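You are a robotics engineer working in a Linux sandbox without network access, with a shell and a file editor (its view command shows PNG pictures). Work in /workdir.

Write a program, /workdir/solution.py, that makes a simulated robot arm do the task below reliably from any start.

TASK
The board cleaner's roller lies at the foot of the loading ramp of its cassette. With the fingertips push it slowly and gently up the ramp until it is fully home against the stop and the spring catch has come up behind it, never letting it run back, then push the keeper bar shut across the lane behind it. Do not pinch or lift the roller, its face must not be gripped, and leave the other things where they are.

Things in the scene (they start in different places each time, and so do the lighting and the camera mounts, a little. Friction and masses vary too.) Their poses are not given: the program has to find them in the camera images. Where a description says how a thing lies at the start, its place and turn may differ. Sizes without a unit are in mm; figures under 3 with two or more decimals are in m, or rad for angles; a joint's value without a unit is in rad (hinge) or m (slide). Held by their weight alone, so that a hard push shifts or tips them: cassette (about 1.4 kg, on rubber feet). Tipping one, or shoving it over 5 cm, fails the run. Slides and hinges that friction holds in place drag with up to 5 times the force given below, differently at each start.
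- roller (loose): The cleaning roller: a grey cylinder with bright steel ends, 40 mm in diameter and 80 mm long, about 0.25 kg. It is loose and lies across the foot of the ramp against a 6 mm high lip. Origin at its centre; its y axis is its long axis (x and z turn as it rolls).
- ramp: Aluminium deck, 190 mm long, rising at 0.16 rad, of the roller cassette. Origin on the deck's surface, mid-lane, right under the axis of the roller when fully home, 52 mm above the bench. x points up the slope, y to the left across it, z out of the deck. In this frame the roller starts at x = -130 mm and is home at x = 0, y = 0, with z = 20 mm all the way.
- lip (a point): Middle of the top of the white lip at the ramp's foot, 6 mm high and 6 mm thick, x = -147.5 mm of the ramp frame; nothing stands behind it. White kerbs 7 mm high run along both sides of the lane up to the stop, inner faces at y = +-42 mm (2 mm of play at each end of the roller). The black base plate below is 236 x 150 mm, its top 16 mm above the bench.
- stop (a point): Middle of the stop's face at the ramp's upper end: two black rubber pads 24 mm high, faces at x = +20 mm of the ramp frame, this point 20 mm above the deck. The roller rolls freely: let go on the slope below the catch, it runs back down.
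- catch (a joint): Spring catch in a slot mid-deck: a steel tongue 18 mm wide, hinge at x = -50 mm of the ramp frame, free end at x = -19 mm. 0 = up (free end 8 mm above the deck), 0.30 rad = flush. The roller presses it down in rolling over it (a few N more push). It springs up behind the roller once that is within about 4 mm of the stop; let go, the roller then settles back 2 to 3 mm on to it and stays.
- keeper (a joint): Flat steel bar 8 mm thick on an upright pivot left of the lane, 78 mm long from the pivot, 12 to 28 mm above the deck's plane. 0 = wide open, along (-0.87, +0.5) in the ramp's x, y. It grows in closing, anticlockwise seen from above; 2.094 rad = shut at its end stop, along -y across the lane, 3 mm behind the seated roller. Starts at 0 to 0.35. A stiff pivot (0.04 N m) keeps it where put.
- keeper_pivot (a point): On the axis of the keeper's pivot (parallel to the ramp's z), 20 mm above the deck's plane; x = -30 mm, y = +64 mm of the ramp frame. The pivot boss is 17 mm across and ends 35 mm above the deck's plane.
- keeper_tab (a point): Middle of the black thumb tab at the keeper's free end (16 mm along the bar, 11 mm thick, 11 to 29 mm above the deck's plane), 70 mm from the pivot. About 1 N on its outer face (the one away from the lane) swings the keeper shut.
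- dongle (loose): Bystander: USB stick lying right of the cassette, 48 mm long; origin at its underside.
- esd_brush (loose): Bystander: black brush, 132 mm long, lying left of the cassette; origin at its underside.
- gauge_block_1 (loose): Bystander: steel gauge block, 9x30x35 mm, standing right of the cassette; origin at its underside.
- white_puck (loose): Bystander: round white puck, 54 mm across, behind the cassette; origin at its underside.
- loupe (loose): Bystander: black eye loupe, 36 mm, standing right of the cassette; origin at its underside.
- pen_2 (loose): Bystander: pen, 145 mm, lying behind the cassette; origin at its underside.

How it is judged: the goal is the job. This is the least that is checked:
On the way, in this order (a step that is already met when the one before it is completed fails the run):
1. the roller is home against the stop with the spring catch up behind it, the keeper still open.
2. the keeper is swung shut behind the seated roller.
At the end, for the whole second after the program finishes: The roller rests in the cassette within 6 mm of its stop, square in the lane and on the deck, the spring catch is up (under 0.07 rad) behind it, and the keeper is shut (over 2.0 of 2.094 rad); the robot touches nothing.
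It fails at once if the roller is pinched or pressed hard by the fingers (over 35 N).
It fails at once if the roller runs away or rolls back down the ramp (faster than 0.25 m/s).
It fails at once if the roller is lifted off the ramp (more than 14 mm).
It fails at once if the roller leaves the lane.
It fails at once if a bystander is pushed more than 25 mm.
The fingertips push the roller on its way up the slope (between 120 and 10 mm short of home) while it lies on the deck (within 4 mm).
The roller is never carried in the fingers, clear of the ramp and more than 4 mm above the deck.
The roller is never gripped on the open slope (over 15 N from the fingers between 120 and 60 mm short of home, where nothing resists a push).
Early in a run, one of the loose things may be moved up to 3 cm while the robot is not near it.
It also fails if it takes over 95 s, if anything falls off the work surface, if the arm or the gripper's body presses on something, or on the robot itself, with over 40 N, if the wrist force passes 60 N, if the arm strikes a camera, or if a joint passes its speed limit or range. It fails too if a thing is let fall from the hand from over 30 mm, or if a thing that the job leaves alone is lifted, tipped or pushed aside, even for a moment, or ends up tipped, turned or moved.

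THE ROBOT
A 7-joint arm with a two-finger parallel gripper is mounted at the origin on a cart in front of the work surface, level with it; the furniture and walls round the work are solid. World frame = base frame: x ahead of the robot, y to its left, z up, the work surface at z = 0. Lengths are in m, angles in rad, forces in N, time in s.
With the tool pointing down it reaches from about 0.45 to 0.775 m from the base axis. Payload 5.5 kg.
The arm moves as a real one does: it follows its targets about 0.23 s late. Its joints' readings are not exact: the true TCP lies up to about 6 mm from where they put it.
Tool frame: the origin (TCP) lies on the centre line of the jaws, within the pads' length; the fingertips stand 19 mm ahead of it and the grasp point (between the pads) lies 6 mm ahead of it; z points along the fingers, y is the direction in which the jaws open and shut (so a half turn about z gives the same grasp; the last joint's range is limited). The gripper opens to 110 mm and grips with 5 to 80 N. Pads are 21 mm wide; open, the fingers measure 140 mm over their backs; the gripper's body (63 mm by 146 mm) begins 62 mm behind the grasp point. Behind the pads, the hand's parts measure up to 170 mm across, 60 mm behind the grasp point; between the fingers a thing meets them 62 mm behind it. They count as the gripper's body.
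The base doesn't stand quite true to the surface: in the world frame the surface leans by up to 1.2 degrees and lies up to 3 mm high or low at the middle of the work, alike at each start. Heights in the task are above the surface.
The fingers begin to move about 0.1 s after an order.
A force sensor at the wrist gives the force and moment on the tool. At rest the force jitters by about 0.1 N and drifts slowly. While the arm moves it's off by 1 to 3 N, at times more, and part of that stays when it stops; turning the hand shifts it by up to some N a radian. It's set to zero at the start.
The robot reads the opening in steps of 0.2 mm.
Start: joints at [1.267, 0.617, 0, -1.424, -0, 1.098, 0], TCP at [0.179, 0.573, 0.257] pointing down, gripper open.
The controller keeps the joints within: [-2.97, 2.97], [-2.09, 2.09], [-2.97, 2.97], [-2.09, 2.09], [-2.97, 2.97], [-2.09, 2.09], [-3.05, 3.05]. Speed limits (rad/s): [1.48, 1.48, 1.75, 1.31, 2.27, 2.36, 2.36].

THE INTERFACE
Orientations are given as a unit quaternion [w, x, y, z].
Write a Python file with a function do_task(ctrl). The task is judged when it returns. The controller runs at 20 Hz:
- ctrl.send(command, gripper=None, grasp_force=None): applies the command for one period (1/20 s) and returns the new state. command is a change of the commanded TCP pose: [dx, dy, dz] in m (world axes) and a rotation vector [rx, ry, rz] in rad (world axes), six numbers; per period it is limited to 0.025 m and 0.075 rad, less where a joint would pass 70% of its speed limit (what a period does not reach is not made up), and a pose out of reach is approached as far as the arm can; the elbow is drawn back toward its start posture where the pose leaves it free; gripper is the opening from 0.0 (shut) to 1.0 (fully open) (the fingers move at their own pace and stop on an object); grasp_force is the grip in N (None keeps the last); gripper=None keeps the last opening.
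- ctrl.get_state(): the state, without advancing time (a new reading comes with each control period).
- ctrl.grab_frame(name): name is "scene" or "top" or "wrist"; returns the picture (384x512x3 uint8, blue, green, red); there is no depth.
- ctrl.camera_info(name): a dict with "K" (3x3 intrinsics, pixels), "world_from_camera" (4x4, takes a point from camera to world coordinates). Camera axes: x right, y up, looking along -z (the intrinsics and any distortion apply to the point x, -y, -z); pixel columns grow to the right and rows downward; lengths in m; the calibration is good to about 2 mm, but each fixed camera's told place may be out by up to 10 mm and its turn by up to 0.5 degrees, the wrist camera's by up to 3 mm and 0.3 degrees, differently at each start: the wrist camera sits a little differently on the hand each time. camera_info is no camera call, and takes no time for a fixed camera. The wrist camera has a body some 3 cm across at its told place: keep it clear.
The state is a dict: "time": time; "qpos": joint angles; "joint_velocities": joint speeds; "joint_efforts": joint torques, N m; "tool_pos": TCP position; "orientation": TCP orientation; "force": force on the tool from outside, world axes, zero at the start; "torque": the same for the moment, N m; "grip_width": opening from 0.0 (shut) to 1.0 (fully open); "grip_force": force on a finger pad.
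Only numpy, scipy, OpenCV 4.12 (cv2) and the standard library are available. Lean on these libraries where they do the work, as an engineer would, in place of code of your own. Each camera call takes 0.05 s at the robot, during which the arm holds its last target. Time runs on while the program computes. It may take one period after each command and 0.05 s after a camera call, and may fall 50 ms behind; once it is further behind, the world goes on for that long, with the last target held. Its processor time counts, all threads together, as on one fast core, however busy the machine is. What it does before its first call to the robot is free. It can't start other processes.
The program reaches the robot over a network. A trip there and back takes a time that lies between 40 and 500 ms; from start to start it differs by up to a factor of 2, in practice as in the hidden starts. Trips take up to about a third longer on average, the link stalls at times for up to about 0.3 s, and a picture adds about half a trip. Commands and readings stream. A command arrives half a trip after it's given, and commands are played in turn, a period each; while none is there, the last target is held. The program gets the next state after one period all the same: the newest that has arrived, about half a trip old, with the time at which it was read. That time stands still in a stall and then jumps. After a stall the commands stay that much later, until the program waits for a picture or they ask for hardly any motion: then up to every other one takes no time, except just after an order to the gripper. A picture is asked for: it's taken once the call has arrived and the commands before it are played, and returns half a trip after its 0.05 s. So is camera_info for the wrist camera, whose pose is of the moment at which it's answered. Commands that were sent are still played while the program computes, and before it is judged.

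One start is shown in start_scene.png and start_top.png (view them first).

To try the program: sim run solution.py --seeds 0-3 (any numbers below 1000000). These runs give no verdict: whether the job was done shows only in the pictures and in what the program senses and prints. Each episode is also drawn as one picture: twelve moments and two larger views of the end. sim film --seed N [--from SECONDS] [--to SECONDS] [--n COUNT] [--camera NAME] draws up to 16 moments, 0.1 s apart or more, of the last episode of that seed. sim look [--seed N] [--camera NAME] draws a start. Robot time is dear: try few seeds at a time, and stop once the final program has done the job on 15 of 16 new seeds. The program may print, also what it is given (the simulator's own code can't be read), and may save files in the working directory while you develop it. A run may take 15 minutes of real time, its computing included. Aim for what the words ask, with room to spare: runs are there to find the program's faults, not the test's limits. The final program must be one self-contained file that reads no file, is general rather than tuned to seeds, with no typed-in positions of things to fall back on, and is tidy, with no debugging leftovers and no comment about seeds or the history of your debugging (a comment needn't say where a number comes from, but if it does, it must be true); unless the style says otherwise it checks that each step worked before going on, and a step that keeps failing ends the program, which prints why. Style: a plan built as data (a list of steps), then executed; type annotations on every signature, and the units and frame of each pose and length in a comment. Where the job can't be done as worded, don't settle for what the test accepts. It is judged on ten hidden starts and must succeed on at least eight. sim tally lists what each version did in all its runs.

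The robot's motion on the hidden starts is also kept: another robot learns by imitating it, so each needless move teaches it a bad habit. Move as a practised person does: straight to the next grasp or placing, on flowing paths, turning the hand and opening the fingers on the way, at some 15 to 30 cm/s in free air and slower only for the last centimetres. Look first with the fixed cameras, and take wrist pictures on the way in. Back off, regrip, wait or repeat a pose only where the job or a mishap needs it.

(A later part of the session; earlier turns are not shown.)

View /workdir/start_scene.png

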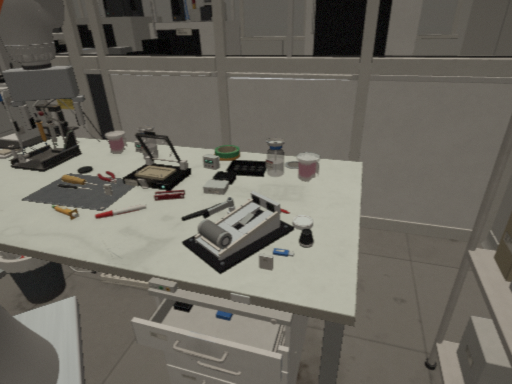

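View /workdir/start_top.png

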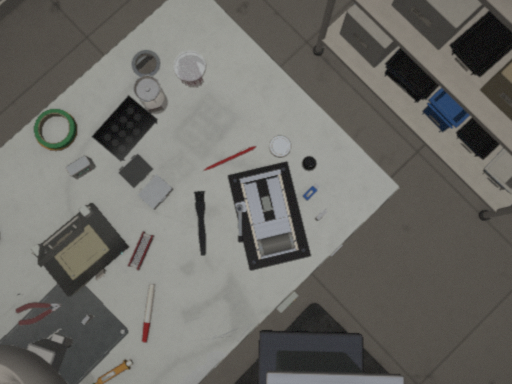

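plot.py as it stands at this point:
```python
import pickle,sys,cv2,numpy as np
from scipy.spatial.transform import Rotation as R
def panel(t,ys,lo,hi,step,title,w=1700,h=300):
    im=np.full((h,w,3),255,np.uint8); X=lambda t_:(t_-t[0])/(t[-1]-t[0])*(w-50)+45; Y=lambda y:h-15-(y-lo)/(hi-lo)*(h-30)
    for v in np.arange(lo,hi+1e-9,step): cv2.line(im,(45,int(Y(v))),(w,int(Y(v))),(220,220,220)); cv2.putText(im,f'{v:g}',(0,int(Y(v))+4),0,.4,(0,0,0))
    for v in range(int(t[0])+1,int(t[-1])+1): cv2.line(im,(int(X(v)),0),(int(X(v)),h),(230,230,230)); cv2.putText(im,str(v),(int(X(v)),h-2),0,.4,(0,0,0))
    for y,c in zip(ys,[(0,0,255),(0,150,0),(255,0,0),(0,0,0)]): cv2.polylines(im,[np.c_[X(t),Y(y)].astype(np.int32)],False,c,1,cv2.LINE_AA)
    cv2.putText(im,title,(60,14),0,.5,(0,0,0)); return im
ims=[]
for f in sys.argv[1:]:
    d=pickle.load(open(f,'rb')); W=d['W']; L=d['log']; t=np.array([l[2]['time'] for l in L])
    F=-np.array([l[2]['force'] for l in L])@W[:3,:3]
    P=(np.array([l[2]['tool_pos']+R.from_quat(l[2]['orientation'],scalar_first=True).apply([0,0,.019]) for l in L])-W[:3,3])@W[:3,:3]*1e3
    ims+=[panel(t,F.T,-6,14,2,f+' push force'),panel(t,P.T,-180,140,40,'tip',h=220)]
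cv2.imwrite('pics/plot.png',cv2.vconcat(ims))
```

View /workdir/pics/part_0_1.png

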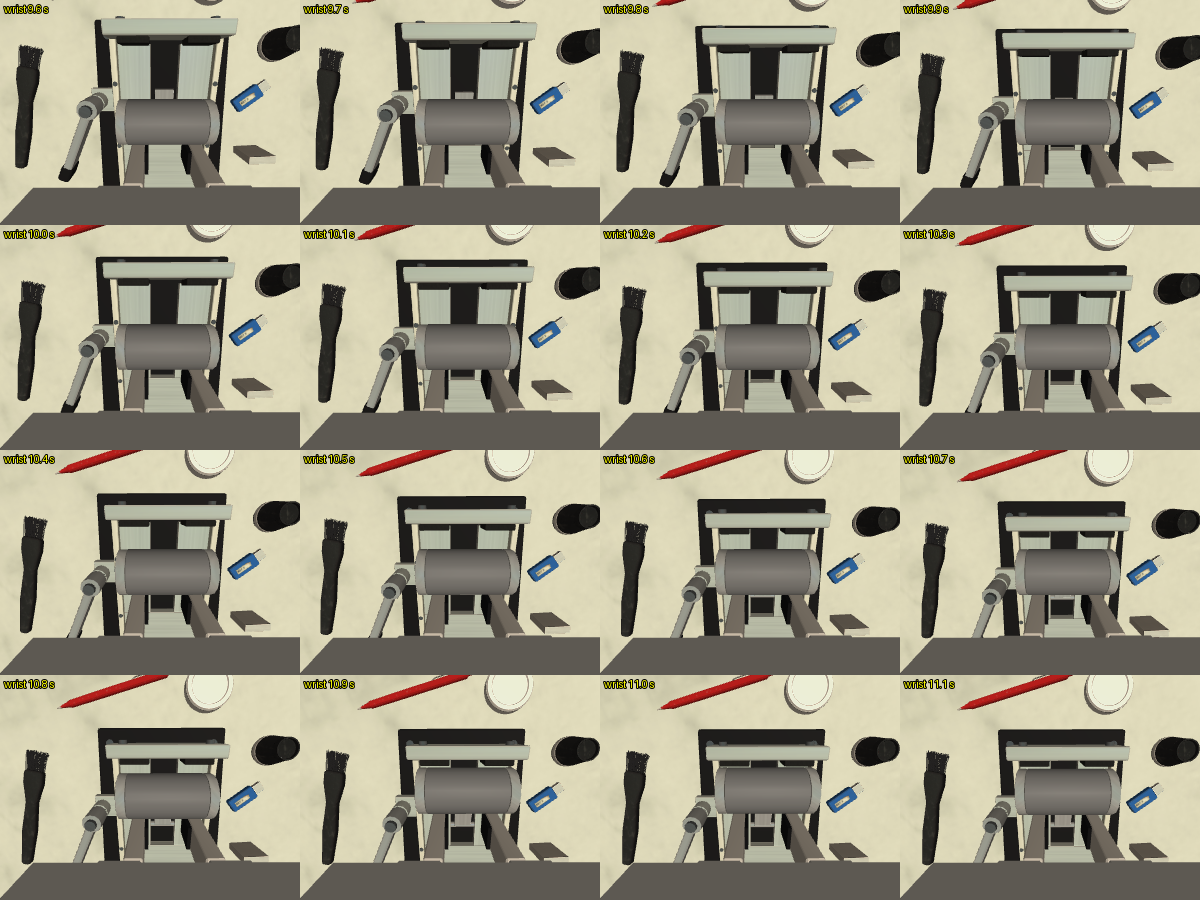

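```bash
cd /workdir; cat > solution.py <<'E'
"""Roll the cleaning roller home up its ramp with the fingertips, then swing the keeper shut.

Lengths are in mm, angles in rad, forces in N and times in s; the controller's metres are
converted where they are read or sent. A pose `a_from_b` is a 4x4 matrix that takes points
from frame b to frame a. The frames are:
  world   the robot's base: x ahead, y left, z up
  ramp    origin on the deck under the seated roller: x up the slope, y left, z out of the deck
  level   the ramp frame turned level about its y axis
  tool    origin at the TCP: z along the fingers, y across the jaws
  camera  x right, y up, looking along -z
"""
from typing import Any, Callable, NamedTuple, Optional

import cv2
import numpy as np
from numpy.typing import ArrayLike
from scipy.ndimage import convolve1d, map_coordinates
from scipy.optimize import least_squares
from scipy.spatial.transform import Rotation

Array = np.ndarray
Point = tuple[float, float, float]

# The cassette (mm, rad).
SLOPE = 0.16
ORIGIN_HEIGHT = 52.0                # ramp origin above the bench
PLATE_HEIGHT = 16.0                 # base plate's top above the bench
PLATE_CENTRE_X = -59.7              # level frame
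PLATE_OUTLINE_Z = -38.3             # level frame: where the plate's outline shows from above
PLATE_HALF = (118.0, 75.0)          # half length and half width
KERB_OUTER_Y, KERB_Z = 47.6, 7.0    # ramp frame
SLOT_END_X, SLOT_Y = -75.6, 13.2    # ramp frame: the catch's slot
ROLLER_RADIUS = 20.0
ROLLER_START_X = -130.0             # ramp frame: the roller's axis when it lies at the lip
ROLLER_HELD_X = -5.5                # ramp frame: the catch holds the axis ahead of this
PIVOT = np.array([-30.0, 64.0])     # ramp frame x, y
KEEPER_TOP_Z = 28.0                 # ramp frame
KEEPER_OPEN_HEADING = np.radians(150.0)  # ramp frame: the bar's direction at keeper angle 0
KEEPER_SHUT = 2.094
TAB_RADIUS, TAB_HALF_THICKNESS = 70.0, 5.5

# The robot (mm, s).
PERIOD = 0.05
TIP = np.array([0.0, 0.0, 19.0])    # tool frame: the point midway between the fingertips
FINGER_HALF_WIDTH, FINGER_THICKNESS, PAD_THICKNESS = 10.5, 14.8, 3.0
JAW_STROKE = 110.0
WRIST_TO_TIP = 284.0
WRIST_MIN_REACH = 425.0             # from the base axis; nearer, the elbow meets its limit
HAND_TOP_ROW = 315                  # the hand fills the wrist picture below this row (px)

# How the job is done (mm, N).
STRADDLE = 0.3                      # jaw opening (share of the stroke) that clears the catch
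PUSH_Z = 13.0                       # ramp frame: tips above the lip, below the roller's axis
SWEEP_Z = 15.0                      # ramp frame: tips above the kerb, beside the keeper
CLEAR_Z = 50.0                      # ramp frame: tips above the keeper and its boss
TIP_TO_AXIS = ROLLER_RADIUS + FINGER_HALF_WIDTH
FEEL_LEAD = 0.9                     # the target leads the arm by this much: a press of some 8 N
FEEL_TRAVEL = 6.0                   # how far an end stop is felt for
FEEL_FORCE = 3.0                    # rise in force that marks an end stop
BLOCKED_FORCE = 12.0                # change in force that halts a move
ATTEMPTS = 3


class StepFailed(Exception):
    """A step did not have its effect; the message says why."""


# ---------------------------------------------------------------------------- geometry

def rigid(rotation: Rotation, origin: ArrayLike) -> Array:
    """Pose from a rotation and an origin (mm, in the pose's outer frame)."""
    pose = np.eye(4)
    pose[:3, :3], pose[:3, 3] = rotation.as_matrix(), origin
    return pose


def transform(a_from_b: Array, points: ArrayLike) -> Array:
    """Points (mm) of frame b, in frame a."""
    return np.asarray(points) @ a_from_b[:3, :3].T + a_from_b[:3, 3]


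def camera_pose(info: dict[str, Array]) -> Array:
    """world_from_camera (mm) from the controller's camera info (m)."""
    pose = np.array(info["world_from_camera"], float)
    pose[:3, 3] *= 1000.0
    return pose


def tool_pose(state: dict[str, Any]) -> Array:
    """world_from_tool (mm) from the controller's state (m)."""
    return rigid(Rotation.from_quat(state["orientation"], scalar_first=True),
                 1000.0 * np.asarray(state["tool_pos"]))


def keeper_points(angle: ArrayLike, along: ArrayLike, across: ArrayLike, z: float) -> Array:
    """Ramp-frame points (mm) along the keeper and across it (positive towards closing)."""
    heading = KEEPER_OPEN_HEADING + np.asarray(angle)
    x = PIVOT[0] + along * np.cos(heading) - across * np.sin(heading)
    y = PIVOT[1] + along * np.sin(heading) + across * np.cos(heading)
    return np.stack([x, y, np.full_like(x, z)], axis=-1)


# ------------------------------------------------------------------------------ vision

class Edges(NamedTuple):
    """Samples of a thing's visible edges; the brighter side is left of the direction."""
    points: Array       # mm, in the thing's frame
    directions: Array   # unit vectors, in the thing's frame


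class View(NamedTuple):
    """A picture, and the pose of some frame before the camera that took it."""
    light: Array              # grey levels, linear in light
    intrinsics: Array         # px
    camera_from_frame: Array  # mm

    def of(self, frame_from_other: Array) -> "View":
        """The same picture, for points of another frame (pose in mm)."""
        return self._replace(camera_from_frame=self.camera_from_frame @ frame_from_other)

    def project(self, points: ArrayLike) -> Array:
        """Pixels (column, row) of points (mm) of the view's frame."""
        rays = (transform(self.camera_from_frame, points) * [1, -1, -1]) @ self.intrinsics.T
        return rays[..., :2] / rays[..., 2:]

    def read(self, pixels: Array) -> Array:
        """Grey levels at pixels (column, row)."""
        return map_coordinates(self.light, [pixels[..., 1], pixels[..., 0]], order=1, mode="nearest")

    def log_light(self, points: Array) -> Array:
        """Logarithm of the grey levels at points (mm) of the view's frame."""
        return np.log(self.read(self.project(points)) + 4.0)

    def normals(self, edges: Edges) -> Array:
        """Unit vectors in the picture across the edges, towards their brighter side."""
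        step = self.project(edges.points + edges.directions) - self.project(edges.points)
        return step[:, ::-1] * [1, -1] / np.linalg.norm(step, axis=1, keepdims=True)


def linear_light(picture: Array) -> Array:
    """Smoothed grey levels with the display gamma undone, so that blur doesn't shift edges."""
    grey = cv2.cvtColor(picture, cv2.COLOR_BGR2GRAY).astype(np.float32)
    return cv2.GaussianBlur(grey * grey / 128.0, (0, 0), 0.6)


def sample_edges(lines: list[tuple[ArrayLike, ArrayLike, int]]) -> Edges:
    """Edges from (start, end, number of samples), in mm of the thing's frame."""
    points = [np.linspace(start, end, count) for start, end, count in lines]
    steps = np.vstack([np.gradient(line, axis=0) for line in points])
    return Edges(np.vstack(points), steps / np.linalg.norm(steps, axis=1, keepdims=True))


def cassette_edges() -> Edges:
    """Outline of the plate, kerbs and slot as seen from over the ramp's foot (mm, ramp frame)."""
    foot, side, z = PLATE_CENTRE_X - PLATE_HALF[0], PLATE_HALF[1], PLATE_OUTLINE_Z
    plate = Rotation.from_euler("y", SLOPE).apply(  # from the level frame
        [(foot + 5, side, z), (-95, side, z), (-20, -side, z), (foot + 5, -side, z),
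         (foot, 5 - side, z), (foot, side - 5, z)])
    return sample_edges([
        (plate[0], plate[1], 16), (plate[2], plate[3], 24), (plate[4], plate[5], 24),
        ((-55, KERB_OUTER_Y, KERB_Z), (-105, KERB_OUTER_Y, KERB_Z), 12),
        ((-105, -KERB_OUTER_Y, KERB_Z), (-30, -KERB_OUTER_Y, KERB_Z), 16),
        ((-72, SLOT_Y, 0), (-58, SLOT_Y, 0), 5), ((-58, -SLOT_Y, 0), (-72, -SLOT_Y, 0), 5),
        ((SLOT_END_X, -9, 0), (SLOT_END_X, 9, 0), 14)])


def finger_edges(opening: float) -> Edges:
    """Outline of the fingers and pads in the wrist picture (mm, tool frame) at an opening (0..1)."""
    inner = opening * JAW_STROKE / 2
    pad, outer = inner + PAD_THICKNESS, inner + FINGER_THICKNESS
    near, far, tip = -FINGER_HALF_WIDTH, FINGER_HALF_WIDTH, TIP[2]
    return sample_edges([
        ((near, outer, -12), (near, outer, tip - 2), 10),
        ((near, -outer, tip - 2), (near, -outer, -12), 10),
        ((near, outer - 1, tip), (near, inner + 1, tip), 8),
        ((near, -inner - 1, tip), (near, 1 - outer, tip), 8),
        ((near, inner, tip - 2), (near, inner, -3), 6),
        ((far, -inner, -3), (far, -inner, tip - 2), 6),
        ((near, -pad, tip - 2), (near, -pad, -3), 6)])


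def match_edges(view: View, edges: Edges, reach: float) -> tuple[Array, Array, Array]:
    """For each sample: the pixel of the strongest edge within reach (px), its normal, and if found."""
    pixels, normals = view.project(edges.points), view.normals(edges)
    offsets = np.arange(-reach, reach + 0.1, 0.25)
    across = normals[:, None]
    line = pixels[:, None] + offsets[:, None] * across
    rise = view.read(line + 0.7 * across) - view.read(line - 0.7 * across)
    best, peak = offsets[rise.argmax(axis=1)], rise.max(axis=1)
    weight = np.clip(rise - 0.6 * peak[:, None], 0, None) * (abs(offsets - best[:, None]) < 1.6)
    shift = weight @ offsets / (weight.sum(axis=1) + 1e-9)
    inside = np.all((pixels > 4) & (pixels < (view.light.shape[1] - 4, HAND_TOP_ROW)), axis=1)
    return pixels + shift[:, None] * normals, normals, inside & (peak > 4) & (abs(best) < reach)


def fit_edges(view: View, edges: Edges, spread: ArrayLike) -> tuple[Array, float]:
    """Correct the pose of the view's frame so that the edges lie on the picture's.

    `spread` is the expected error: shifts (mm), then turns (rad), along that frame's axes.
    Returns assumed_from_true (mm) and the share of the samples that agree within a pixel.
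    """
    def correction(scaled: Array) -> Array:
        change = scaled * spread
        return rigid(Rotation.from_rotvec(change[3:]), change[:3])

    def misses(scaled: Array) -> Array:
        return ((view.of(correction(scaled)).project(edges.points) - pixels) * normals).sum(axis=1)

    def residuals(scaled: Array) -> Array:
        miss = misses(scaled)[found] / (reach / 4)
        return np.concatenate([np.sign(miss) * np.sqrt(np.log1p(miss * miss)), scaled])

    solution = np.zeros(6)
    for reach in (8.0, 5.0, 3.0, 2.0):
        pixels, normals, found = match_edges(view.of(correction(solution)), edges, reach)
        solution = least_squares(residuals, solution, max_nfev=8).x
    return correction(solution), float(np.mean(found & (abs(misses(solution)) < 1.0)))


def search_edges(view: View, world_from_ramp: Array, edges: Edges) -> Array:
    """Best world_from_ramp (mm) on a level grid round a rough one; the view is of the world."""
    soft = view._replace(light=cv2.GaussianBlur(np.sqrt(view.light), (0, 0), 2.0))
    steps = np.arange(-48.0, 49.0, 3.0)
    shifts = np.stack(np.meshgrid(steps, steps, [0.0]), axis=-1).reshape(-1, 3)  # mm, world
    sparse = Edges(edges.points[::2], edges.directions[::2])
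    best_score, best_pose = -np.inf, world_from_ramp
    for turn in np.arange(-0.12, 0.13, 0.04):
        pose = world_from_ramp.copy()
        pose[:3, :3] = Rotation.from_euler("z", turn).as_matrix() @ pose[:3, :3]
        normals = view.of(pose).normals(sparse)
        pixels = view.project(transform(pose, sparse.points) + shifts[:, None])
        scores = (soft.read(pixels + 1.5 * normals) - soft.read(pixels - 1.5 * normals)).sum(axis=1)
        if scores.max() > best_score:
            pose[:3, 3] += shifts[scores.argmax()]
            best_score, best_pose = scores.max(), pose
    return best_pose


def detect_cassette(view: View) -> tuple[Array, float]:
    """Rough world_from_ramp (mm) from the top picture (a view of the world), and its correlation."""
    cell, half = 3.0, 50  # mm per cell of the bench map; cells from a template's middle to its rim
    x, y = np.meshgrid(np.arange(200.0, 950.0, cell), np.arange(-600.0, 700.0, cell))  # world
    pixels = view.project(np.stack([x, y, np.full_like(x, PLATE_HEIGHT)], axis=-1))
    bench = cv2.remap(np.sqrt(view.light), pixels.astype(np.float32), None, cv2.INTER_LINEAR,
                      borderMode=cv2.BORDER_REPLICATE)
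    # From, to and half width (mm from the plate's middle), then shade: bench, plate, deck, roller, slot.
    patches = [(-132, 132, 89, 1.0), (-PLATE_HALF[0], PLATE_HALF[0], PLATE_HALF[1], -1.0),
               (-97, 100, 48, 1.0), (-90, -50, 40, 0.0), (-12, 85, 13, -0.6)]
    upright = np.zeros((2 * half + 1, 2 * half + 1), np.float32)
    along, across = (np.indices(upright.shape)[::-1] - half) * cell
    for start, end, width, shade in patches:
        upright[(along > start) & (along < end) & (abs(across) < width)] = shade
    footprint = (abs(along) < patches[0][1]) & (abs(across) < patches[0][2])
    upright[footprint] -= upright[footprint].mean()

    candidates = []
    for heading in np.radians(np.arange(-88, 89, 4)):  # the ramp rises away from the robot
        turn = cv2.getRotationMatrix2D((half, half), -np.degrees(heading), 1.0)
        template = cv2.warpAffine(upright, turn, upright.shape)
        _, score, _, corner = cv2.minMaxLoc(cv2.matchTemplate(bench, template, cv2.TM_CCOEFF_NORMED))
        candidates.append((score, heading, corner[1] + half, corner[0] + half))
    score, heading, row, column = max(candidates)
    origin = (x[row, column] - PLATE_CENTRE_X * np.cos(heading),
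              y[row, column] - PLATE_CENTRE_X * np.sin(heading), ORIGIN_HEIGHT)
    return rigid(Rotation.from_euler("ZY", [heading, -SLOPE]), origin), score


def measure_roller(view: View, lowest: float, highest: float) -> float:
    """x of the roller's axis (mm, ramp frame) between two bounds, from a view of the ramp frame."""
    eye = np.linalg.inv(view.camera_from_frame)[:3, 3]
    axis_x = np.arange(lowest, highest, 0.25)[:, None]
    y = np.linspace(-38.0, 38.0, 39)
    bearing = np.arctan2(eye[2] - ROLLER_RADIUS, eye[0] - axis_x)
    to_outline = np.arccos(ROLLER_RADIUS / np.hypot(eye[2] - ROLLER_RADIUS, eye[0] - axis_x))
    score = np.ones(len(axis_x))
    for outline in (bearing - to_outline, bearing + to_outline):
        inside, outside = (
            view.log_light(np.stack(np.broadcast_arrays(
                axis_x + radius * np.cos(outline), y, ROLLER_RADIUS + radius * np.sin(outline)), axis=-1))
            for radius in (ROLLER_RADIUS - 0.7, ROLLER_RADIUS + 0.7))
        score *= np.sqrt(abs(outside - inside)).mean(axis=1)
    if score.max() < 0.2:
        raise StepFailed(f"the roller isn't between x = {lowest:.0f} and {highest:.0f} mm of the ramp")
    return float(axis_x[score.argmax(), 0])


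def measure_keeper(view: View) -> float:
    """Keeper angle (rad) from a view of the ramp frame: an even steel bar ending in a black tab."""
    angles = np.arange(-0.1, KEEPER_SHUT + 0.1, 0.005)[:, None]
    bar_radii = np.linspace(14.0, 58.0, 23)

    def strip(radii: Array, across: float) -> Array:
        return view.log_light(keeper_points(angles, radii, across, KEEPER_TOP_Z))

    bar = strip(bar_radii, 0.0)
    tab = np.hstack([strip(np.linspace(65.0, 75.0, 5), across) for across in (-3.5, 0.0, 3.5)])
    sides = sum(abs(strip(bar_radii, 2.8 * side) - strip(bar_radii, 5.2 * side)).mean(axis=1)
                for side in (-1, 1))
    score = sides * np.clip(bar.mean(axis=1) - tab.mean(axis=1) - 2 * bar.std(axis=1), 0, None)
    if score.max() < 0.2:
        raise StepFailed("the keeper doesn't show in the wrist picture")
    return float(angles[score.argmax(), 0])


# ------------------------------------------------------------------------------- robot

class Waypoint(NamedTuple):
    tip: Point             # mm, ramp frame: the point midway between the fingertips
    speed: float           # mm/s on the way there
    lean: float = SLOPE    # rad off the vertical, tips leading; SLOPE is square to the deck


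class Robot:
    """The arm and its wrist camera, and what is known of the cassette."""

    def __init__(self, ctrl: Any) -> None:
        self.ctrl = ctrl
        info = ctrl.camera_info("wrist")
        self.states = [ctrl.get_state()]
        self.target = tool_pose(self.states[-1])  # commanded world_from_tool (mm)
        self.intrinsics = np.asarray(info["K"])   # px
        self.camera_from_tool = np.linalg.inv(camera_pose(info)) @ self.target  # mm
        self.world_from_ramp = np.full((4, 4), np.nan)  # mm; set from the pictures
        self.keeper_angle = np.nan                      # rad; set from the pictures

    def tip(self, world_from_tool: Array) -> Array:
        """The fingertips' midpoint (mm, ramp frame) at a tool pose (mm)."""
        return transform(np.linalg.inv(self.world_from_ramp) @ world_from_tool, TIP)

    def force(self, readings: int) -> Array:
        """Median of the last readings of the force on the tool (N, ramp axes)."""
        forces = [state["force"] for state in self.states[-readings:]]
        return np.median(forces, axis=0) @ self.world_from_ramp[:3, :3]

    def send(self, target: Array, opening: Optional[float] = None) -> None:
        """Command world_from_tool (mm) and the jaw opening (0..1) for one period."""
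        shift = (target[:3, 3] - self.target[:3, 3]) / 1000.0
        turn = Rotation.from_matrix(target[:3, :3] @ self.target[:3, :3].T).as_rotvec()
        self.states.append(self.ctrl.send(np.concatenate([shift, turn]), gripper=opening))
        self.target = target

    def pose_at(self, waypoint: Waypoint) -> Array:
        """world_from_tool (mm) at a waypoint, leaning no further than the elbow allows."""
        tip = transform(self.world_from_ramp, waypoint.tip)
        room = (np.hypot(tip[0], tip[1]) - WRIST_MIN_REACH) / WRIST_TO_TIP
        lean = min(waypoint.lean, np.arcsin(np.clip(room, -0.2, 1.0)))
        rotation = (Rotation.from_matrix(self.world_from_ramp[:3, :3])
                    * Rotation.from_euler("y", np.pi + SLOPE - lean))
        return rigid(rotation, tip - rotation.apply(TIP))

    def follow(self, route: list[Waypoint], opening: Optional[float], blend: float) -> None:
        """Flow through the waypoints, easing corners and changes of speed over `blend` s."""
        poses = np.array([self.target] + [self.pose_at(waypoint) for waypoint in route])
        start = Rotation.from_matrix(self.target[:3, :3])
        turns = (Rotation.from_matrix(poses[:, :3, :3]) * start.inv()).as_rotvec()
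        legs = np.linalg.norm(np.diff(poses[:, :3, 3], axis=0), axis=1)
        times = np.cumsum([0.0, *(legs / [waypoint.speed for waypoint in route] + 1e-6)])
        margin = round(blend / PERIOD / 2)
        ticks = np.arange(1 - margin, times[-1] / PERIOD + margin + 1) * PERIOD
        path = np.column_stack([np.interp(ticks, times, column)
                                for column in np.hstack([poses[:, :3, 3], turns]).T])
        window = np.hanning(2 * margin + 3)[1:-1]
        rest = self.force(3)
        for row in convolve1d(path, window / window.sum(), axis=0, mode="nearest"):
            self.send(rigid(Rotation.from_rotvec(row[3:]) * start, row[:3]), opening)
            load = np.linalg.norm(self.force(3) - rest)
            if load > BLOCKED_FORCE:
                self.yield_to_contact()
                raise StepFailed(f"the hand met {load:.0f} N on its way")

    def yield_to_contact(self) -> None:
        """Take the target back to where the arm was last read, and let the force die down."""
        start, stopped = self.target, tool_pose(self.states[-1])
        for position in np.linspace(start[:3, 3], stopped[:3, 3], 12)[1:]:
            self.send(rigid(Rotation.from_matrix(start[:3, :3]), position))
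        for _ in range(20):
            self.send(self.target)

    def feel_end_stop(self) -> None:
        """Creep up the slope until the force rises.

        The target never leads the last reading by more than FEEL_LEAD, which bounds the
        press however late the readings come.
        """
        free_force = self.force(7)[0]
        last_x = self.tip(self.target)[0] + FEEL_TRAVEL
        for _ in range(round(10.0 / PERIOD)):
            reached_x, target_x = self.tip(tool_pose(self.states[-1]))[0], self.tip(self.target)[0]
            if free_force - self.force(2)[0] > FEEL_FORCE and target_x - reached_x < 3.0:
                print(f"  end stop felt with the fingertips at x = {reached_x:.1f} mm")
                return
            if reached_x > last_x:
                break
            target = self.target.copy()
            target[:3, 3] += self.world_from_ramp[:3, 0] * np.clip(reached_x + FEEL_LEAD - target_x, 0, 0.1)
            self.send(target)
        raise StepFailed("no end stop was felt")

    def look(self) -> View:
        """A wrist picture, as a view of the tool frame, once the arm has caught up."""
        for _ in range(5):
            self.send(self.target)
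        light = linear_light(self.ctrl.grab_frame("wrist"))
        self.states.append(self.ctrl.get_state())
        return View(light, self.intrinsics, self.camera_from_tool)

    def of_world(self, view: View) -> View:
        """The last wrist picture, given as a view of the tool frame, as a view of the world."""
        return view.of(np.linalg.inv(tool_pose(self.states[-1])))


# ------------------------------------------------------- routes (mm, mm/s, ramp frame)

def to_ramp_foot(robot: Robot) -> list[Waypoint]:
    """Straight to a point over the ramp's foot, from which the wrist camera sees the lane."""
    return [Waypoint((-160.0, 0.0, 85.0), 280.0, lean=0.0)]


def up_the_ramp(robot: Robot) -> list[Waypoint]:
    """Down behind the roller, then up the lane until the roller is just short of the stop."""
    behind_x = ROLLER_START_X - TIP_TO_AXIS - 8.0
    descent = [Waypoint((behind_x, 0.0, 40.0), 150.0), Waypoint((behind_x, 0.0, PUSH_Z), 70.0)]
    push = [Waypoint((axis_x - TIP_TO_AXIS, 0.0, PUSH_Z), speed) for axis_x, speed in
            [(-126.0, 20.0), (-100.0, 35.0), (-70.0, 35.0), (-20.0, 35.0), (-4.0, 20.0), (-0.5, 8.0)]]
    x, _, z = robot.tip(robot.target)
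    if z > PUSH_Z + 3.0:
        return descent + push
    return [waypoint for waypoint in push[:-1] if waypoint.tip[0] > x] + push[-1:]


def off_the_roller(robot: Robot) -> list[Waypoint]:
    """Let the roller settle on the catch and leave it, staying near enough to stop it if it doesn't."""
    return [Waypoint((-3.0 - TIP_TO_AXIS, 0.0, PUSH_Z), 15.0), Waypoint((-10.0 - TIP_TO_AXIS, 0.0, PUSH_Z), 35.0)]


def behind_tab(angle: float, z: float) -> Point:
    """Where the shut fingers' front right corner touches the tab, at a keeper angle (rad)."""
    x, y, _ = keeper_points(angle, TAB_RADIUS, -TAB_HALF_THICKNESS, z)
    return x - FINGER_HALF_WIDTH, y + FINGER_THICKNESS, z


def round_the_keeper(robot: Robot) -> list[Waypoint]:
    """Over the keeper, down outside its tab, and round the pivot until it is all but shut."""
    x, y, z = robot.tip(robot.target)
    start = robot.keeper_angle - 0.33
    route = [Waypoint((x - 8.0, y, max(z, CLEAR_Z)), 150.0),
             Waypoint(behind_tab(start, CLEAR_Z), 220.0),
             Waypoint(behind_tab(start, SWEEP_Z), 100.0)]
    for angle in np.linspace(start, KEEPER_SHUT - 0.05, 30)[1:]:
        to_go = (KEEPER_SHUT - angle) * TAB_RADIUS
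        route.append(Waypoint(behind_tab(angle, SWEEP_Z), min(70.0, 20.0 + 3.0 * to_go)))
    return route + [Waypoint(behind_tab(KEEPER_SHUT, SWEEP_Z), 10.0)]


def off_the_keeper(robot: Robot) -> list[Waypoint]:
    """Back from the tab and up, clear of the cassette."""
    x, y, z = behind_tab(KEEPER_SHUT, SWEEP_Z)
    return [Waypoint((x - 6.0, y, z), 50.0), Waypoint((x - 25.0, y, 70.0), 170.0)]


# ------------------------------------------------------------------------------ checks

def cassette_found(robot: Robot) -> None:
    """Find the cassette with the top camera."""
    light, info = linear_light(robot.ctrl.grab_frame("top")), robot.ctrl.camera_info("top")
    robot.world_from_ramp, score = detect_cassette(
        View(light, np.asarray(info["K"]), np.linalg.inv(camera_pose(info))))
    if score < 0.45:
        raise StepFailed(f"nothing like the cassette shows in the top picture (match {score:.2f})")
    print(f"  cassette at {robot.world_from_ramp[:2, 3].round()} mm (match {score:.2f})")


def lane_surveyed(robot: Robot) -> None:
    """Measure the ramp against the fingers in one wrist picture; see that roller and keeper are ready."""
    view = robot.look()
    mount, share = fit_edges(view, finger_edges(robot.states[-1]["grip_width"]), [2.0] * 3 + [0.001] * 3)
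    if share > 0.5 and np.abs(mount[:3, 3]).max() < 5.0:
        view = view.of(mount)
        robot.camera_from_tool = view.camera_from_frame
    view, edges = robot.of_world(view), cassette_edges()
    robot.world_from_ramp = search_edges(view, robot.world_from_ramp, edges)
    correction, share = fit_edges(view.of(robot.world_from_ramp), edges, [10.0] * 3 + [0.015, 0.015, 0.05])
    if share < 0.75:
        raise StepFailed(f"only {share:.0%} of the cassette's outline shows in the wrist picture")
    robot.world_from_ramp = robot.world_from_ramp @ correction
    view = view.of(robot.world_from_ramp)
    roller_x = measure_roller(view, ROLLER_START_X - 10.0, ROLLER_START_X + 30.0)
    robot.keeper_angle = measure_keeper(view)
    print(f"  ramp at {robot.world_from_ramp[:3, 3].round(1)} mm ({share:.0%} of its outline), "
          f"roller at x = {roller_x:.1f} mm, keeper at {robot.keeper_angle:.2f} rad")
    if abs(roller_x - ROLLER_START_X) > 4.0:
        raise StepFailed("the roller isn't lying at the lip")
    if robot.keeper_angle > 0.5:
        raise StepFailed("the keeper isn't open")


def require_roller_home(view: View) -> None:
    """Fail unless the roller lies at the stop in a view of the ramp frame."""
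    roller_x = measure_roller(view, -14.0, 5.0)
    print(f"  roller rests at x = {roller_x:.1f} mm")
    if roller_x < ROLLER_HELD_X:
        raise StepFailed("the catch isn't holding the roller")


def roller_held(robot: Robot) -> None:
    """The roller stays at the stop with the fingers off it, so the catch is up behind it."""
    require_roller_home(robot.of_world(robot.look()).of(robot.world_from_ramp))


def keeper_shut(robot: Robot) -> None:
    """The keeper lies across the lane behind the seated roller."""
    view = robot.of_world(robot.look()).of(robot.world_from_ramp)
    robot.keeper_angle = measure_keeper(view)
    print(f"  keeper at {robot.keeper_angle:.2f} rad")
    if robot.keeper_angle < KEEPER_SHUT - 0.06:
        raise StepFailed("the keeper isn't shut")
    require_roller_home(view)


# -------------------------------------------------------------------------------- plan

Route = Callable[[Robot], list[Waypoint]]


class Step(NamedTuple):
    name: str
    check: Callable[[Robot], None]   # looks at the outcome; raises StepFailed
    route: Optional[Route] = None
    opening: Optional[float] = None  # jaw opening (0..1), taken up on the way
    blend: float = 0.4               # s over which the route's corners are eased
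    release: Optional[Route] = None  # if given: feel for the end stop, then leave this way


PLAN = [
    Step("find the cassette", cassette_found),
    Step("move in over the ramp's foot", lane_surveyed, to_ramp_foot, STRADDLE, blend=0.7),
    Step("push the roller home", roller_held, up_the_ramp, STRADDLE, release=off_the_roller),
    Step("swing the keeper shut", keeper_shut, round_the_keeper, 0.0, release=off_the_keeper),
]


def execute(robot: Robot, step: Step) -> bool:
    """Carry out a step and check it, trying again after a mishap; tell whether it worked."""
    for attempt in range(1, ATTEMPTS + 1):
        print(f"{step.name} (try {attempt})")
        try:
            if step.route:
                robot.follow(step.route(robot), step.opening, step.blend)
            if step.release:
                robot.feel_end_stop()
                robot.follow(step.release(robot), step.opening, step.blend)
            step.check(robot)
            return True
        except StepFailed as reason:
            print(f"  failed: {reason}")
    return False


def do_task(ctrl: Any) -> None:
    robot = Robot(ctrl)
    for step in PLAN:
        if not execute(robot, step):
            print(f"stopped: couldn't {step.name} in {ATTEMPTS} tries, for the reasons above")
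            return
    print("done: the roller is home and the keeper is shut")
E
cat > off.py <<'E'
import pickle,glob,time,numpy as np,cv2,re
src=open('solution.py').read().replace("    if score.max() < 0.2:","    SC.append(score)\n    if score.max() < 0.0:")
SC=[];exec(src)
np.set_printoptions(precision=2,suppress=True)
for f in sorted(glob.glob('d/g*')):
    d=pickle.load(open(f,'rb'));t=time.process_time()
    v=View(linear_light(d['top']),d['top_i']['K'],np.linalg.inv(camera_pose(d['top_i'])))
    W,s=detect_cassette(v); t=time.process_time()-t
    c=v.project(transform(W,[-60,0,-30])).astype(int); im=d['top'].copy(); cv2.circle(im,tuple(c.tolist()),70,im[c[1]-20,c[0]-75].tolist(),-1)
    print(W[:3,3],np.degrees(np.arctan2(W[1,0],W[0,0])).round(),round(s,2),round(t,2),'without',detect_cassette(v._replace(light=linear_light(im)))[1])
def mm(T): T=T.copy();T[:3,3]*=1e3;return T
def second(s,w): i=s.argmax(); m=abs(np.arange(len(s))-i)>w; return round(float(s.max()),2),round(float(s[m].max()),2)
for f in sorted(glob.glob('d/p_*')):
    d=pickle.load(open(f,'rb'))
    for i,s in enumerate(d['shots']):
        v=View(linear_light(s['im']),s['K'],mm(s['H']))
        if i==0:
            t=time.process_time()
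            m,sh=fit_edges(v,finger_edges(.3),[2.]*3+[.001]*3); v=v.of(m).of(np.linalg.inv(tool_pose(s['s']))); print('mount',m[:3,3],sh)
            W=search_edges(v,mm(s['W']),cassette_edges()); c,sh=fit_edges(v.of(W),cassette_edges(),[10.]*3+[.015,.015,.05]); W=W@c
            print(W[:3,3],d['W'][:3,3]*1e3,sh,time.process_time()-t); v=v.of(W)
        else: v=v.of(np.linalg.inv(tool_pose(s['s']))).of(W)
        print(i,'roller',measure_roller(v,*((-140,-100) if i==0 else (-14,5))),second(SC[-1],12),'keeper',round(measure_keeper(v),3),second(SC[-1],30))
        if i==0: print('   absent',measure_roller(v,-105,-60),second(SC[-1],12))
E
python3 off.py
```

```text
[623.54 183.28  52.  ] 24.0 0.62 0.06 without 0.3057674765586853
[584.39 178.46  52.  ] 16.0 0.63 0.06 without 0.2521907091140747
[636.4  144.41  52.  ] 12.0 0.67 0.06 without 0.2042980194091797
[612.71 118.03  52.  ] 28.0 0.6 0.06 without 0.25917521119117737
[639.4  129.41  52.  ] 12.0 0.65 0.06 without 0.31327542662620544
[640.1  236.42  52.  ] 20.0 0.64 0.06 without 0.2168292999267578
mount [1.59 2.17 0.91] 0.9814814814814815
[623.68 174.18  52.4 ] [623.74 174.15  52.56] 1.0 0.07210512000000002
0 roller -131.0 (0.54, 0.05) keeper 0.09 (2.55, 0.35)
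   absent -95.5 (0.14, 0.08)
1 roller 1.25 (0.49, 0.29) keeper -0.1 (0.0, 0.0)
2 roller -1.75 (0.68, 0.27) keeper -0.1 (0.11, 0.0)
3 roller -1.25 (0.62, 0.27) keeper 2.125 (2.03, 1.01)
mount [ 2.07 -0.84  0.69] 0.9259259259259259
[624.09 149.02  52.7 ] [624.16 148.97  52.49] 1.0 0.07110932000000014
0 roller -130.25 (0.82, 0.07) keeper 0.19 (4.46, 1.1)
   absent -94.5 (0.19, 0.09)
1 roller 1.5 (0.63, 0.4) keeper -0.1 (0.0, 0.0)
2 roller -1.5 (0.9, 0.33) keeper -0.1 (0.13, 0.04)
3 roller -0.5 (0.81, 0.38) keeper 2.145 (3.41, 0.89)
```

```bash
cd /workdir; cat > wrap.txt <<'E'

import pickle
_do=do_task; _R=Robot; _keep={}
class Robot(_R):
    def __init__(self,c):
        _keep['r']=self; super().__init__(c)
class _P:
    def __init__(s,c): s.c=c; s.log=[]; s.shots=[]
    def send(s,*a,**k):
        st=s.c.send(*a,**k); s.log.append(('',a[0],st)); return st
    def get_state(s): return s.c.get_state()
    def camera_info(s,n): return s.c.camera_info(n)
    def grab_frame(s,n):
        im=s.c.grab_frame(n); s.shots.append(dict(n=n,im=im,s=s.c.get_state())); return im
def do_task(ctrl):
    p=_P(ctrl); _do(p); r=_keep['r']; W=r.world_from_ramp.copy(); W[:3,3]/=1e3
    tag=f'{int(W[0,3]*1e3)}_{int(W[1,3]*1e3)}'; print(tag,'min q4',min(l[2]['qpos'][3] for l in p.log))
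    pickle.dump(dict(log=p.log,shots=p.shots,W=W,H=r.camera_from_tool,K=r.intrinsics),open(f'/workdir/d/r_{tag}.pkl','wb'))
E
cat solution.py wrap.txt > dev.py; sim run dev.py --seeds 2-5; python3 plot.py d/r_*.pkl
```

View /workdir/pics/plot.png

```text
seed 2: ran (23.79 s, 0.15 s of it while the program computed)
  peaks (forces smoothed over 0.04 s; joint_speed as a share of its limit): {'wrist_N': 8.24, 'joint_speed': 0.4}
  printed:
    find the cassette (try 1)
      cassette at [584. 178.] mm (match 0.63)
    move in over the ramp's foot (try 1)
      ramp at [571.4 175.4  52.3] mm (100% of its outline), roller at x = -130.8 mm, keeper at 0.10 rad
    push the roller home (try 1)
      end stop felt with the fingertips at x = -30.0 mm
      roller rests at x = -3.0 mm
    swing the keeper shut (try 1)
      end stop felt with the fingertips at x = -45.5 mm
      keeper at 2.09 rad
      roller rests at x = -3.2 mm
    done: the roller is home and the keeper is shut
    571_175 min q4 -2.045926299629481
seed 3: ran (23.67 s, 0.14 s of it while the program computed)
  peaks (forces smoothed over 0.04 s; joint_speed as a share of its limit): {'wrist_N': 7.98, 'joint_speed': 0.42}
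  printed:
    find the cassette (try 1)
      cassette at [613. 118.] mm (match 0.60)
    move in over the ramp's foot (try 1)
      ramp at [605.7 131.3  53. ] mm (98% of its outline), roller at x = -130.5 mm, keeper at 0.26 rad
    push the roller home (try 1)
      end stop felt with the fingertips at x = -29.8 mm
      roller rests at x = -2.5 mm
    swing the keeper shut (try 1)
      end stop felt with the fingertips at x = -45.4 mm
      keeper at 2.09 rad
      roller rests at x = -3.0 mm
    done: the roller is home and the keeper is shut
    605_131 min q4 -2.0342607942350517
seed 4: ran (23.82 s, 0.13 s of it while the program computed)
  peaks (forces smoothed over 0.04 s; joint_speed as a share of its limit): {'wrist_N': 8.95, 'joint_speed': 0.39}
  printed:
    find the cassette (try 1)
      cassette at [639. 129.] mm (match 0.65)
    move in over the ramp's foot (try 1)
      ramp at [642.6 130.4  52.1] mm (97% of its outline), roller at x = -130.5 mm, keeper at 0.31 rad
    push the roller home (try 1)
      end stop felt with the fingertips at x = -29.5 mm
      roller rests at x = -2.5 mm
    swing the keeper shut (try 1)
      end stop felt with the fingertips at x = -45.1 mm
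      keeper at 2.10 rad
      roller rests at x = -2.8 mm
    done: the roller is home and the keeper is shut
    642_130 min q4 -1.9968786308965611
seed 5: ran (22.82 s, 0.14 s of it while the program computed)
  peaks (forces smoothed over 0.04 s; joint_speed as a share of its limit): {'wrist_N': 8.71, 'joint_speed': 0.34}
  printed:
    find the cassette (try 1)
      cassette at [640. 236.] mm (match 0.64)
    move in over the ramp's foot (try 1)
      ramp at [635.8 238.7  54.1] mm (98% of its outline), roller at x = -130.8 mm, keeper at 0.03 rad
    push the roller home (try 1)
      end stop felt with the fingertips at x = -30.3 mm
      roller rests at x = -3.0 mm
    swing the keeper shut (try 1)
      end stop felt with the fingertips at x = -45.8 mm
      keeper at 2.08 rad
      roller rests at x = -3.2 mm
    done: the roller is home and the keeper is shut
    635_238 min q4 -1.930634851877811
seed 2 drawn, picture: /workdir/pics/film_14_2.png
seed 3 drawn, picture: /workdir/pics/film_14_3.png
seed 4 drawn, picture: /workdir/pics/film_14_4.png
seed 5 drawn, picture: /workdir/pics/film_14_5.png
4 run
```

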